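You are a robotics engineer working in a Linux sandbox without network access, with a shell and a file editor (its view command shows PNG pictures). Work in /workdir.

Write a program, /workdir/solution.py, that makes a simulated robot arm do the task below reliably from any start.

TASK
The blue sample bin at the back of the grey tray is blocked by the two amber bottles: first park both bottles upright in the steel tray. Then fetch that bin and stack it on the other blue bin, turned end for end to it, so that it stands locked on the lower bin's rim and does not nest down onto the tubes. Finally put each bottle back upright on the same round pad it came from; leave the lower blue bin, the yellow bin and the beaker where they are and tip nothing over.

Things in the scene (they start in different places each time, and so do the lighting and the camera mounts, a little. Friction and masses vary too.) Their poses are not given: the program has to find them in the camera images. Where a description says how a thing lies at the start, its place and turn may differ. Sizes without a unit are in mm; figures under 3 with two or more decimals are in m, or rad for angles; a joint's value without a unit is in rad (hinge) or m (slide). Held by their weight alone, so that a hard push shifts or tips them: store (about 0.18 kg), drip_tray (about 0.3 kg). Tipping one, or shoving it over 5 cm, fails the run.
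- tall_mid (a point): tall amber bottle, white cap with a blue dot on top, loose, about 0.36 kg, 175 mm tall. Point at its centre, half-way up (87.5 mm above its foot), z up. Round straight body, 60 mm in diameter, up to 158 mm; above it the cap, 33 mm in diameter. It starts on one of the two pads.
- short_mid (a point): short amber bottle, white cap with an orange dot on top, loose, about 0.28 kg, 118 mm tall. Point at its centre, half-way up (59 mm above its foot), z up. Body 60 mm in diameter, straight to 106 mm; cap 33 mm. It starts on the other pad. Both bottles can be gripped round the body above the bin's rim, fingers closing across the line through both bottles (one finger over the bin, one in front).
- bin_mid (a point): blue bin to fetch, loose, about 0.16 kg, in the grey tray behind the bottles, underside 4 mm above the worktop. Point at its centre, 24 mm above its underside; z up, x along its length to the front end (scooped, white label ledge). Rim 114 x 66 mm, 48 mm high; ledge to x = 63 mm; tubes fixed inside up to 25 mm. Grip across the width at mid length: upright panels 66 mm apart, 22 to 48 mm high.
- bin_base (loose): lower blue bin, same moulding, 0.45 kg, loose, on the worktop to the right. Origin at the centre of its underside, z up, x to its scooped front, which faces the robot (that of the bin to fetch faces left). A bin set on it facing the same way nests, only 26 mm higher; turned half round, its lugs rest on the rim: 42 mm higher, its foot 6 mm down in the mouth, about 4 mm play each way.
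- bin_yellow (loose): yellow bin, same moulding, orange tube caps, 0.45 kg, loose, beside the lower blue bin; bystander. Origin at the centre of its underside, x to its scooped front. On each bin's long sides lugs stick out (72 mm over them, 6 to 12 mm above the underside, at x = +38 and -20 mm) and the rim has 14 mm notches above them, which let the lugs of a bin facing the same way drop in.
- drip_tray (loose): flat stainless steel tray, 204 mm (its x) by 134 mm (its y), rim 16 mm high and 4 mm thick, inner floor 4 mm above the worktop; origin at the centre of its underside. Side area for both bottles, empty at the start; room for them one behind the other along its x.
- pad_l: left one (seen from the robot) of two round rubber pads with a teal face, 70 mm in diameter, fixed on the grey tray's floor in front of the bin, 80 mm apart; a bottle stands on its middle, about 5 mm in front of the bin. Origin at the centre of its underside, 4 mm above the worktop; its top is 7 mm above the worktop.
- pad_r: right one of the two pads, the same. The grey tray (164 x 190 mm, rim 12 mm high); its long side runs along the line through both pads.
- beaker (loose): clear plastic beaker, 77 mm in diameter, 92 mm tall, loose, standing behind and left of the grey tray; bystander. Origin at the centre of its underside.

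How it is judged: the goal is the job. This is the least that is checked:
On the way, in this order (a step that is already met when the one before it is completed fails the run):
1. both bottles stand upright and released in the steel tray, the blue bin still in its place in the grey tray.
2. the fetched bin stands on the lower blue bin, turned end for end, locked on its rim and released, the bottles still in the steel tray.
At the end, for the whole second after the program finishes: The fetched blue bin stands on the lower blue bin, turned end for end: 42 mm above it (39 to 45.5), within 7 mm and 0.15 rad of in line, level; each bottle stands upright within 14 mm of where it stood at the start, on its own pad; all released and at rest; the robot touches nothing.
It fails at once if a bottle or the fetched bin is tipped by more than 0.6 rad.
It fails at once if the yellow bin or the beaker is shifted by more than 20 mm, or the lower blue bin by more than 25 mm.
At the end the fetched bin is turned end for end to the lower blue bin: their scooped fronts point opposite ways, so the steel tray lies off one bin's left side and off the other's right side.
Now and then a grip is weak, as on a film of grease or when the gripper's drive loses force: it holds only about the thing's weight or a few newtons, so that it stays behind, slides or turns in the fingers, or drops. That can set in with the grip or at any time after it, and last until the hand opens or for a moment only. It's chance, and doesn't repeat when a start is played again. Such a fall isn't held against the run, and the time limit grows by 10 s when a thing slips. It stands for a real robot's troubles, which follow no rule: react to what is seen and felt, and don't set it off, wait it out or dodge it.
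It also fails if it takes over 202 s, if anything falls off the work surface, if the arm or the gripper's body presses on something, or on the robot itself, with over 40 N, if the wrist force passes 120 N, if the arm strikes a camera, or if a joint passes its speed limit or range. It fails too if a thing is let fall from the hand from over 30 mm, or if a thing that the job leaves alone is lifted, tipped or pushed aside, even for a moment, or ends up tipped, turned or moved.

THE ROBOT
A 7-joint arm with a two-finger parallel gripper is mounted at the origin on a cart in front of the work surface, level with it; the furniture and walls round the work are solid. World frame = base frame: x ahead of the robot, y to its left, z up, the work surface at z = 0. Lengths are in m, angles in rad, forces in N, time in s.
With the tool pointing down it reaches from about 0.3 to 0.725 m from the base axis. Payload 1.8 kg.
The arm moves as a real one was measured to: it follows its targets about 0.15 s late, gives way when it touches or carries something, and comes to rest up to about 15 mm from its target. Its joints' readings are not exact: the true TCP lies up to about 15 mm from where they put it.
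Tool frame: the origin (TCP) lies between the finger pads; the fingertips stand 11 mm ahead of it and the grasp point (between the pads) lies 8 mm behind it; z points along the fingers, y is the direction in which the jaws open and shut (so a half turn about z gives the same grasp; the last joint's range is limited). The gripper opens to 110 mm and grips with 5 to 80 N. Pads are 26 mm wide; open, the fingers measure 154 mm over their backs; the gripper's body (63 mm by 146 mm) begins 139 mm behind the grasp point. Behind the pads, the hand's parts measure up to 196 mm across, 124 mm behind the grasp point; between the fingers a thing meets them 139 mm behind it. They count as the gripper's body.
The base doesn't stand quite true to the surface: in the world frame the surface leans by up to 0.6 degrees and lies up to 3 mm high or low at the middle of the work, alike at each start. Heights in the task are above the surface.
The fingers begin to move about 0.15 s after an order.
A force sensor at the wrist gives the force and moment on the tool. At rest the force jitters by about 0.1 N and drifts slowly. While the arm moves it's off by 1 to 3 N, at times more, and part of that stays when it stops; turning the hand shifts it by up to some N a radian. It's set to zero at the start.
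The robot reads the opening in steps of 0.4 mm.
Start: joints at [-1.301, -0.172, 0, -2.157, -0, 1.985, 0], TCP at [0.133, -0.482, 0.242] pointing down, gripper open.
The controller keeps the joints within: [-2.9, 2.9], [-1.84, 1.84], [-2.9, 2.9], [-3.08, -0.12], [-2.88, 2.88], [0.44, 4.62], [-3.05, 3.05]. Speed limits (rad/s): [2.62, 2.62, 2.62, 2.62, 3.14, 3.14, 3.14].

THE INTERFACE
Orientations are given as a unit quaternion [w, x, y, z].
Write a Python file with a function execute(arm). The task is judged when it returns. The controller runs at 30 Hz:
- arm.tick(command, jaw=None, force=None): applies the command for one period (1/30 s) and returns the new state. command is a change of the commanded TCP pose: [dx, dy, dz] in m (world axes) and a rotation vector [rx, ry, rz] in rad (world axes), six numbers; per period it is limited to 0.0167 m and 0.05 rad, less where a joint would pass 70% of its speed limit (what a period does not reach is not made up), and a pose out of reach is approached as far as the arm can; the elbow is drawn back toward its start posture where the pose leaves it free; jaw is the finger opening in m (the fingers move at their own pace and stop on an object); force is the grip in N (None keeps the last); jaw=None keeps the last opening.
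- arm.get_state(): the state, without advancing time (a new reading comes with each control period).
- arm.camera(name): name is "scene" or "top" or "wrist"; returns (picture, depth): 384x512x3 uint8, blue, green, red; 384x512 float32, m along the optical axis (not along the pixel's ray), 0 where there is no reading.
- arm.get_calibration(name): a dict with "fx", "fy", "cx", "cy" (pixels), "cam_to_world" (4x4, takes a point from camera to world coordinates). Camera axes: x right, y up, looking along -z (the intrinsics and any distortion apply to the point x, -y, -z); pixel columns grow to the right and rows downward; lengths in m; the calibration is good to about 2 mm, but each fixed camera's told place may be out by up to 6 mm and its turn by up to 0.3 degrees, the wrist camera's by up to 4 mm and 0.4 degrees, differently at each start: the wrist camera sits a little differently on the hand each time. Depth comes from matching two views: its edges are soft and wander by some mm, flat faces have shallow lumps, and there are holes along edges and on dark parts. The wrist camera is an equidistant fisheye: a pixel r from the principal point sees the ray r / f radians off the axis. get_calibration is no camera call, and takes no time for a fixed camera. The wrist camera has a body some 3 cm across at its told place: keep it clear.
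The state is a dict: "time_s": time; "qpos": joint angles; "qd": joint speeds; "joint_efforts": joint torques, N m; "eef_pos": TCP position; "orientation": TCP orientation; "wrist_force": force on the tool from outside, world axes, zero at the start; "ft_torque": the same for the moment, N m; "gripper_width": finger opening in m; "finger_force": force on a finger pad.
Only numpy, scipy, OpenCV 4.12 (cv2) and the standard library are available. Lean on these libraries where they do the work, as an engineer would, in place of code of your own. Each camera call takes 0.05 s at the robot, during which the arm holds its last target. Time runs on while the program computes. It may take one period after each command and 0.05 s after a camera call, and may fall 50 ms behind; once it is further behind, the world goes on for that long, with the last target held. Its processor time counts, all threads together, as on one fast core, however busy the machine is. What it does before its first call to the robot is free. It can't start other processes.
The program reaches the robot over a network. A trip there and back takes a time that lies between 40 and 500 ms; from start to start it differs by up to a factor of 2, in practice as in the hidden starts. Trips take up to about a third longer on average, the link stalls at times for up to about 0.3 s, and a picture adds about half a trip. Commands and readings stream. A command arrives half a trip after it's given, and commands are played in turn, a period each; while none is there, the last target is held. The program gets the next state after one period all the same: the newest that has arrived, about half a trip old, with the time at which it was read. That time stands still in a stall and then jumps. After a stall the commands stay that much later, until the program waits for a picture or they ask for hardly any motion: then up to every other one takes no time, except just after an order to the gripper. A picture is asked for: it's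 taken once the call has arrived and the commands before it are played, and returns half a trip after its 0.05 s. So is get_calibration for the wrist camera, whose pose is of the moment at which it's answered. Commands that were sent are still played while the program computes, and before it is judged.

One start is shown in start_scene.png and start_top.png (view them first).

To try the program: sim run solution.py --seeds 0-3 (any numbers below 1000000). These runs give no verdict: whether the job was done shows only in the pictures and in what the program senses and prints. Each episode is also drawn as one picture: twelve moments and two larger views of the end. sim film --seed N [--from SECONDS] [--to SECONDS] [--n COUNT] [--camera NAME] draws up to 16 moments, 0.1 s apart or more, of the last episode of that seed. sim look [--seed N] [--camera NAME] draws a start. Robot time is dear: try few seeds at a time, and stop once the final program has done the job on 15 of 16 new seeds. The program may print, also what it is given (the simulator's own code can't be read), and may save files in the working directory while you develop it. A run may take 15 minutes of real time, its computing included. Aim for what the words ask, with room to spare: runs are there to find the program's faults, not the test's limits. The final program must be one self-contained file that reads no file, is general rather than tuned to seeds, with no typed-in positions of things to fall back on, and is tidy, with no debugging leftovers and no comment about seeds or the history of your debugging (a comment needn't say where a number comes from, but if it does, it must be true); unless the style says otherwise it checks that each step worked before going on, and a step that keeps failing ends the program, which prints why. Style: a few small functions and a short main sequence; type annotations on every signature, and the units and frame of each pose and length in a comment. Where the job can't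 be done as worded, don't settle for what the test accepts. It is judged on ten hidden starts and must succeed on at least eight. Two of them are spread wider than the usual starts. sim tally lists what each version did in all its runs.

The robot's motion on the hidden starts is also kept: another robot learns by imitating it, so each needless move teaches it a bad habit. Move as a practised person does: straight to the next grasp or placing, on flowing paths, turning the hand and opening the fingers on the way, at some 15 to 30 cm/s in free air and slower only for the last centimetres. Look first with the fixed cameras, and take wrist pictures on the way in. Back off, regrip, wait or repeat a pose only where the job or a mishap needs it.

View /workdir/start_scene.png

View /workdir/start_top.png

```bash
cd /workdir; ls -la; sim --help; sim run --help; sim look --help; sim film --help; nproc; python3 -c "import numpy, scipy, cv2; print(numpy.__version__, scipy.__version__)"; python3 -c "import matplotlib"
```

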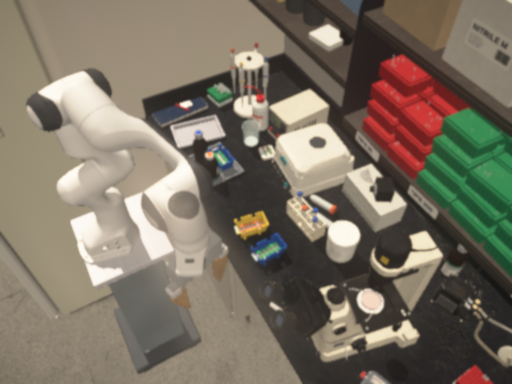

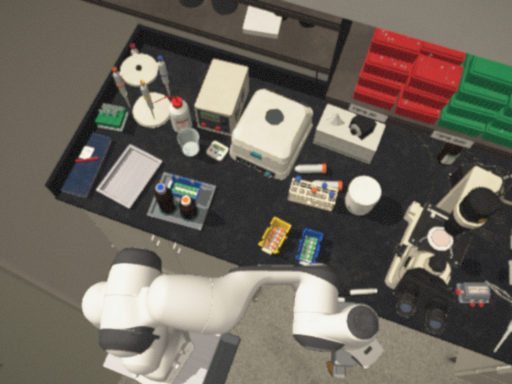

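```text
total 564
drwxr-xr-x  3 agent agent   4096 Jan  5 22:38 .
drwxr-xr-x 23 root  root    4096 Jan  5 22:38 ..
drwxr-xr-x  2 agent agent   4096 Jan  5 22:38 pics
-rw-r--r--  1 agent agent 239279 Jan  1  1970 start_scene.png
-rw-r--r--  1 agent agent 323191 Jan  1  1970 start_top.png
usage: sim [-h] {run,look,film,tally} ...

positional arguments:
  {run,look,film,tally}

options:
  -h, --help            show this help message and exit
usage: sim run [-h] [--seeds SEEDS] [--film] program

positional arguments:
  program

options:
  -h, --help     show this help message and exit
  --seeds SEEDS
  --film
usage: sim look [-h] [--seed SEED] [--camera CAMERA]

options:
  -h, --help       show this help message and exit
  --seed SEED
  --camera CAMERA
usage: sim film [-h] [--seed SEED] [--from START] [--to STOP] [--n N]
                [--camera CAMERA]

options:
  -h, --help       show this help message and exit
  --seed SEED
  --from START
  --to STOP
  --n N
  --camera CAMERA
4
2.3.5 1.16.1
Traceback (most recent call last):
  File "<string>", line 1, in <module>
    import matplotlib
ModuleNotFoundError: No module named 'matplotlib'
```

```bash
cd /workdir; mkdir -p data; cat > probe0.py <<'E'
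import numpy as np, pickle, os, time
def execute(arm):
    d={'state':arm.get_state()}
    for n in ('top','scene','wrist'):
        d[n]=arm.camera(n)+(arm.get_calibration(n),)
        print(n,d[n][2], arm.get_state()['time_s'])
    d['top2']=arm.camera('top')
    print(d['state'])
    k=len([f for f in os.listdir('/workdir/data') if f.startswith('s_')])
    pickle.dump(d,open(f'/workdir/data/s_{time.time():.3f}.pkl','wb'))
E
time sim run probe0.py --seeds 0-5; ls data pics
```

```text
seed 0: ran (3.16 s)
  peaks (forces smoothed over 0.04 s; joint_speed as a share of its limit): {'wrist_N': 0.13, 'joint_speed': 0.0}
  printed:
    top {'fx': 499.3715514949089, 'fy': 499.3715514949089, 'cx': 250.3131633067387, 'cy': 192.24797574365746, 'cam_to_world': array([[ 0.38200045,  0.85501797, -0.35074198, -0.06256544],
           [-0.92414838,  0.35134378, -0.1500244 , -0.3257205 ],
           [-0.00504255,  0.38144702,  0.92437695,  1.68154462],
           [ 0.        ,  0.        ,  0.        ,  1.        ]])} 0.2667
    scene {'fx': 458.70390210684457, 'fy': 458.70390210684457, 'cx': 254.57850332771173, 'cy': 185.79805010455394, 'cam_to_world': array([[ 0.87006756,  0.38634948, -0.30613154, -0.02452157],
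           [-0.49229617,  0.64951379, -0.57946209, -1.11162999],
           [-0.02503822,  0.65487856,  0.75531925,  1.41328195],
           [ 0.        ,  0.        ,  0.        ,  1.        ]])} 0.7167
    wrist {'fx': 297.3186396354542, 'fy': 297.3186396354542, 'cx': 253.86156997687803, 'cy': 190.73611861254946, 'cam_to_world': array([[-9.63728507e-01,  2.58785639e-01,  6.52484299e-02,
             1.72060413e-01],
           [-2.66884552e-01, -9.34460171e-01, -2.35704951e-01,
            -5.56755183e-01],
           [-2.49974795e-05, -2.44569379e-01,  9.69631795e-01,
             4.49748082e-01],
           [ 0.00000000e+00,  0.00000000e+00,  0.00000000e+00,
             1.00000000e+00]])} 1.3583
    {'time_s': 0.0, 'qpos': array([-1.30101005e+00, -1.67952184e-01,  1.94109570e-05, -2.15596866e+00,
           -4.55054034e-08,  1.98536512e+00,  1.90217399e-05]), 'qd': array([-3.42659637e-03, -1.53166138e-03, -2.83935218e-03, -1.01533490e-05,
            1.65248750e-03,  5.07371933e-03,  5.15071591e-04]), 'joint_efforts': array([ -0.1154878 , -27.87064043,  -0.28369412,  25.54955421,
             0.75184667,   2.7378599 ,  -0.09924698]), 'eef_pos': array([ 0.13330139, -0.48201902,  0.24063082]), 'orientation': array([-0.00080149,  0.7957774 , -0.60558779, -0.00105595]), 'wrist_force': array([0., 0., 0.]), 'ft_torque': array([-0.00181094, -0.00117138, -0.00272394]), 'finger_force': 0.0, 'gripper_width': 0.11062999999999999}
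seed 1: ran (3.68 s)
  peaks (forces smoothed over 0.04 s; joint_speed as a share of its limit): {'wrist_N': 0.13, 'joint_speed': 0.0}
  printed:
    top {'fx': 499.3715514949089, 'fy': 499.3715514949089, 'cx': 250.3131633067387, 'cy': 192.24797574365746, 'cam_to_world': array([[ 0.36545446,  0.86904471, -0.33347313, -0.06278146],
           [-0.93066185,  0.33434232, -0.14860598, -0.3363743 ],
           [-0.01765107,  0.36465944,  0.93097365,  1.67697374],
           [ 0.        ,  0.        ,  0.        ,  1.        ]])} 0.35
    scene {'fx': 458.70390210684457, 'fy': 458.70390210684457, 'cx': 254.57850332771173, 'cy': 185.79805010455394, 'cam_to_world': array([[ 0.87456281,  0.36720736, -0.31669961, -0.00835519],
           [-0.48489289,  0.65641541, -0.57792533, -1.09326757],
           [-0.00433193,  0.65899739,  0.75213275,  1.41612815],
           [ 0.        ,  0.        ,  0.        ,  1.        ]])} 0.8917
    wrist {'fx': 297.3186396354542, 'fy': 297.3186396354542, 'cx': 253.86156997687803, 'cy': 190.73611861254946, 'cam_to_world': array([[-9.63728518e-01,  2.58785593e-01,  6.52484470e-02,
             1.72064270e-01],
           [-2.66884512e-01, -9.34460189e-01, -2.35704928e-01,
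            -5.56754564e-01],
           [-2.49633938e-05, -2.44569360e-01,  9.69631800e-01,
             4.49745146e-01],
           [ 0.00000000e+00,  0.00000000e+00,  0.00000000e+00,
             1.00000000e+00]])} 1.7333
    {'time_s': 0.0, 'qpos': array([-1.30099783e+00, -1.67940988e-01,  2.37458309e-06, -2.15598082e+00,
            3.40537995e-06,  1.98539744e+00, -5.12418457e-06]), 'qd': array([-0.0029397 , -0.00029513,  0.0035131 ,  0.00287028,  0.00207044,
            0.00254637,  0.00146898]), 'joint_efforts': array([ -0.11447162, -27.86307906,  -0.28005909,  25.55855519,
             0.75858225,   2.740764  ,  -0.09936538]), 'eef_pos': array([ 0.13330162, -0.48202393,  0.24062231]), 'orientation': array([-0.00080118,  0.79578291, -0.60558056, -0.00105056]), 'wrist_force': array([0., 0., 0.]), 'ft_torque': array([ 0.00268801, -0.00615005,  0.00181956]), 'finger_force': 0.0, 'gripper_width': 0.11062999999999999}
seed 2: ran (3.54 s)
  peaks (forces smoothed over 0.04 s; joint_speed as a share of its limit): {'wrist_N': 0.13, 'joint_speed': 0.0}
  printed:
    top {'fx': 499.3715514949089, 'fy': 499.3715514949089, 'cx': 250.3131633067387, 'cy': 192.24797574365746, 'cam_to_world': array([[ 0.3613758 ,  0.86609643, -0.34537588, -0.07655891],
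           [-0.93223015,  0.32812297, -0.1525853 , -0.34413319],
           [-0.01882782,  0.37711044,  0.92597691,  1.70575703],
           [ 0.        ,  0.        ,  0.        ,  1.        ]])} 0.3083
    scene {'fx': 458.70390210684457, 'fy': 458.70390210684457, 'cx': 254.57850332771173, 'cy': 185.79805010455394, 'cam_to_world': array([[ 8.79464469e-01,  3.59544689e-01, -3.11881172e-01,
            -2.92012314e-02],
           [-4.75964170e-01,  6.65171534e-01, -5.75330287e-01,
            -1.11199976e+00],
           [ 5.97528096e-04,  6.54426808e-01,  7.56125119e-01,
             1.42186339e+00],
           [ 0.00000000e+00,  0.00000000e+00,  0.00000000e+00,
             1.00000000e+00]])} 0.7833
    wrist {'fx': 297.3186396354542, 'fy': 297.3186396354542, 'cx': 253.86156997687803, 'cy': 190.73611861254946, 'cam_to_world': array([[-9.63728537e-01,  2.58785536e-01,  6.52483997e-02,
             1.72074396e-01],
           [-2.66884445e-01, -9.34460186e-01, -2.35705013e-01,
            -5.56754139e-01],
           [-2.50163631e-05, -2.44569430e-01,  9.69631782e-01,
             4.49739190e-01],
           [ 0.00000000e+00,  0.00000000e+00,  0.00000000e+00,
             1.00000000e+00]])} 1.5667
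    {'time_s': 0.0, 'qpos': array([-1.30098139e+00, -1.67940570e-01,  1.02314552e-05, -2.15596980e+00,
           -9.88539456e-06,  1.98540724e+00,  3.01708492e-06]), 'qd': array([ 0.00197857,  0.00103334,  0.00191353, -0.00243753,  0.00165941,
            0.00084746,  0.00043975]), 'joint_efforts': array([ -0.11562421, -27.87001954,  -0.29136017,  25.54947173,
             0.75391819,   2.73837308,  -0.10742581]), 'eef_pos': array([ 0.13331176, -0.48202929,  0.24062815]), 'orientation': array([-7.89622998e-04,  7.95789407e-01, -6.05572044e-01, -1.04653338e-03]), 'wrist_force': array([0., 0., 0.]), 'ft_torque': array([ 0.00067697,  0.00353178, -0.00192354]), 'finger_force': 0.0, 'gripper_width': 0.11062999999999999}
seed 3: ran (4.23 s)
  peaks (forces smoothed over 0.04 s; joint_speed as a share of its limit): {'wrist_N': 0.13, 'joint_speed': 0.0}
  printed:
    top {'fx': 499.3715514949089, 'fy': 499.3715514949089, 'cx': 250.3131633067387, 'cy': 192.24797574365746, 'cam_to_world': array([[ 0.39410032,  0.8551449 , -0.3367672 , -0.06129991],
           [-0.91902229,  0.36304042, -0.15362189, -0.34451808],
           [-0.00910887,  0.370039  ,  0.92897157,  1.70069677],
           [ 0.        ,  0.        ,  0.        ,  1.        ]])} 0.4583
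    scene {'fx': 458.70390210684457, 'fy': 458.70390210684457, 'cx': 254.57850332771173, 'cy': 185.79805010455394, 'cam_to_world': array([[ 0.89217368,  0.33078938, -0.30757848, -0.01965565],
           [-0.4513982 ,  0.6775204 , -0.58069421, -1.10035874],
           [ 0.01630321,  0.65692046,  0.7537836 ,  1.42623853],
           [ 0.        ,  0.        ,  0.        ,  1.        ]])} 1.075
    wrist {'fx': 297.3186396354542, 'fy': 297.3186396354542, 'cx': 253.86156997687803, 'cy': 190.73611861254946, 'cam_to_world': array([[-9.63728486e-01,  2.58785710e-01,  6.52484687e-02,
             1.72065081e-01],
           [-2.66884630e-01, -9.34460138e-01, -2.35704996e-01,
            -5.56756016e-01],
           [-2.49916554e-05, -2.44569433e-01,  9.69631782e-01,
             4.49746565e-01],
           [ 0.00000000e+00,  0.00000000e+00,  0.00000000e+00,
             1.00000000e+00]])} 2.1333
    {'time_s': 0.0, 'qpos': array([-1.30099324e+00, -1.67942768e-01, -1.96986755e-06, -2.15597119e+00,
            1.98468936e-05,  1.98539100e+00,  6.86915457e-06]), 'qd': array([ 2.40570713e-04,  1.69047379e-03, -7.38913825e-04, -1.66229816e-03,
            4.62883706e-05, -2.00688750e-03,  5.54706376e-06]), 'joint_efforts': array([ -0.10794744, -27.86679057,  -0.28741246,  25.54256628,
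             0.75372161,   2.7427619 ,  -0.09778728]), 'eef_pos': array([ 0.13330671, -0.48202462,  0.24062718]), 'orientation': array([-0.00080594,  0.79577737, -0.60558785, -0.00104381]), 'wrist_force': array([0., 0., 0.]), 'ft_torque': array([-0.00178899, -0.00248702, -0.00380308]), 'finger_force': 0.0, 'gripper_width': 0.11062999999999999}
seed 4: ran (3.42 s)
  peaks (forces smoothed over 0.04 s; joint_speed as a share of its limit): {'wrist_N': 0.13, 'joint_speed': 0.0}
  printed:
    top {'fx': 499.3715514949089, 'fy': 499.3715514949089, 'cx': 250.3131633067387, 'cy': 192.24797574365746, 'cam_to_world': array([[ 0.33570344,  0.87390229, -0.35156506, -0.06058555],
           [-0.94177739,  0.30388039, -0.14391685, -0.33813987],
           [-0.01893554,  0.37940941,  0.92503511,  1.67356077],
           [ 0.        ,  0.        ,  0.        ,  1.        ]])} 0.2917
    scene {'fx': 458.70390210684457, 'fy': 458.70390210684457, 'cx': 254.57850332771173, 'cy': 185.79805010455394, 'cam_to_world': array([[ 8.77729118e-01,  3.67386946e-01, -3.07601086e-01,
            -1.31872206e-02],
           [-4.79156984e-01,  6.72417297e-01, -5.64148529e-01,
            -1.08964272e+00],
           [-4.24514099e-04,  6.42558800e-01,  7.66236262e-01,
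             1.43780503e+00],
           [ 0.00000000e+00,  0.00000000e+00,  0.00000000e+00,
             1.00000000e+00]])} 0.8083
    wrist {'fx': 297.3186396354542, 'fy': 297.3186396354542, 'cx': 253.86156997687803, 'cy': 190.73611861254946, 'cam_to_world': array([[-9.63728527e-01,  2.58785602e-01,  6.52482857e-02,
             1.72062315e-01],
           [-2.66884480e-01, -9.34460155e-01, -2.35705098e-01,
            -5.56753829e-01],
           [-2.51625067e-05, -2.44569482e-01,  9.69631769e-01,
             4.49745154e-01],
           [ 0.00000000e+00,  0.00000000e+00,  0.00000000e+00,
             1.00000000e+00]])} 1.5417
    {'time_s': 0.0, 'qpos': array([-1.30099495e+00, -1.67940474e-01,  6.78184975e-06, -2.15596139e+00,
            5.95364361e-06,  1.98539017e+00, -1.96403752e-05]), 'qd': array([-1.05968000e-03, -1.63128200e-03, -1.61042464e-03,  7.75108309e-04,
            1.32328950e-03, -6.47955717e-04, -3.08586146e-06]), 'joint_efforts': array([ -0.11291068, -27.876139  ,  -0.29017563,  25.5508584 ,
             0.75028185,   2.74832749,  -0.10925755]), 'eef_pos': array([ 0.13330721, -0.48202821,  0.24063058]), 'orientation': array([-0.00079829,  0.79578919, -0.60557232, -0.00104544]), 'wrist_force': array([0., 0., 0.]), 'ft_torque': array([ 0.00706391, -0.0050736 ,  0.00758584]), 'finger_force': 0.0, 'gripper_width': 0.11062999999999999}
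seed 5: ran (3.73 s)
  peaks (forces smoothed over 0.04 s; joint_speed as a share of its limit): {'wrist_N': 0.13, 'joint_speed': 0.0}
  printed:
    top {'fx': 499.3715514949089, 'fy': 499.3715514949089, 'cx': 250.3131633067387, 'cy': 192.24797574365746, 'cam_to_world': array([[ 0.35235732,  0.86602022, -0.35475808, -0.08621779],
           [-0.93576432,  0.32044979, -0.14716343, -0.3381991 ],
           [-0.01376435,  0.38382406,  0.92330365,  1.70352562],
           [ 0.        ,  0.        ,  0.        ,  1.        ]])} 0.4833
    scene {'fx': 458.70390210684457, 'fy': 458.70390210684457, 'cx': 254.57850332771173, 'cy': 185.79805010455394, 'cam_to_world': array([[ 0.86593555,  0.38156575, -0.32336233, -0.01762119],
           [-0.50001159,  0.64491404, -0.5779916 , -1.08398147],
           [-0.01200089,  0.66218839,  0.74924129,  1.41478555],
           [ 0.        ,  0.        ,  0.        ,  1.        ]])} 0.9333
    wrist {'fx': 297.3186396354542, 'fy': 297.3186396354542, 'cx': 253.86156997687803, 'cy': 190.73611861254946, 'cam_to_world': array([[-9.63728564e-01,  2.58785490e-01,  6.52481817e-02,
             1.72072193e-01],
           [-2.66884347e-01, -9.34460212e-01, -2.35705023e-01,
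            -5.56754877e-01],
           [-2.52102528e-05, -2.44569382e-01,  9.69631795e-01,
             4.49741274e-01],
           [ 0.00000000e+00,  0.00000000e+00,  0.00000000e+00,
             1.00000000e+00]])} 1.75
    {'time_s': 0.0, 'qpos': array([-1.30099231e+00, -1.67953427e-01,  3.60541157e-06, -2.15598982e+00,
            8.27427765e-06,  1.98537482e+00, -2.33403458e-05]), 'qd': array([-1.73012017e-03, -3.10416008e-03,  9.30663244e-04, -6.20577856e-05,
            1.51393161e-03, -4.18037504e-03, -1.93354122e-03]), 'joint_efforts': array([ -0.10975685, -27.87797553,  -0.28324551,  25.53908582,
             0.74891738,   2.73649523,  -0.0961613 ]), 'eef_pos': array([ 0.1333034 , -0.48201281,  0.24062231]), 'orientation': array([-0.00080868,  0.79578986, -0.60557141, -0.0010569 ]), 'wrist_force': array([0., 0., 0.]), 'ft_torque': array([-0.00059698,  0.00159793,  0.0025615 ]), 'finger_force': 0.0, 'gripper_width': 0.11062999999999999}
6 run
data:
s_1799188753.729.pkl
s_1799188753.865.pkl
s_1799188754.004.pkl
s_1799188754.112.pkl
s_1799188758.486.pkl
s_1799188758.502.pkl

pics:

real	0m10.857s
user	0m0.020s
sys	0m0.000s
```

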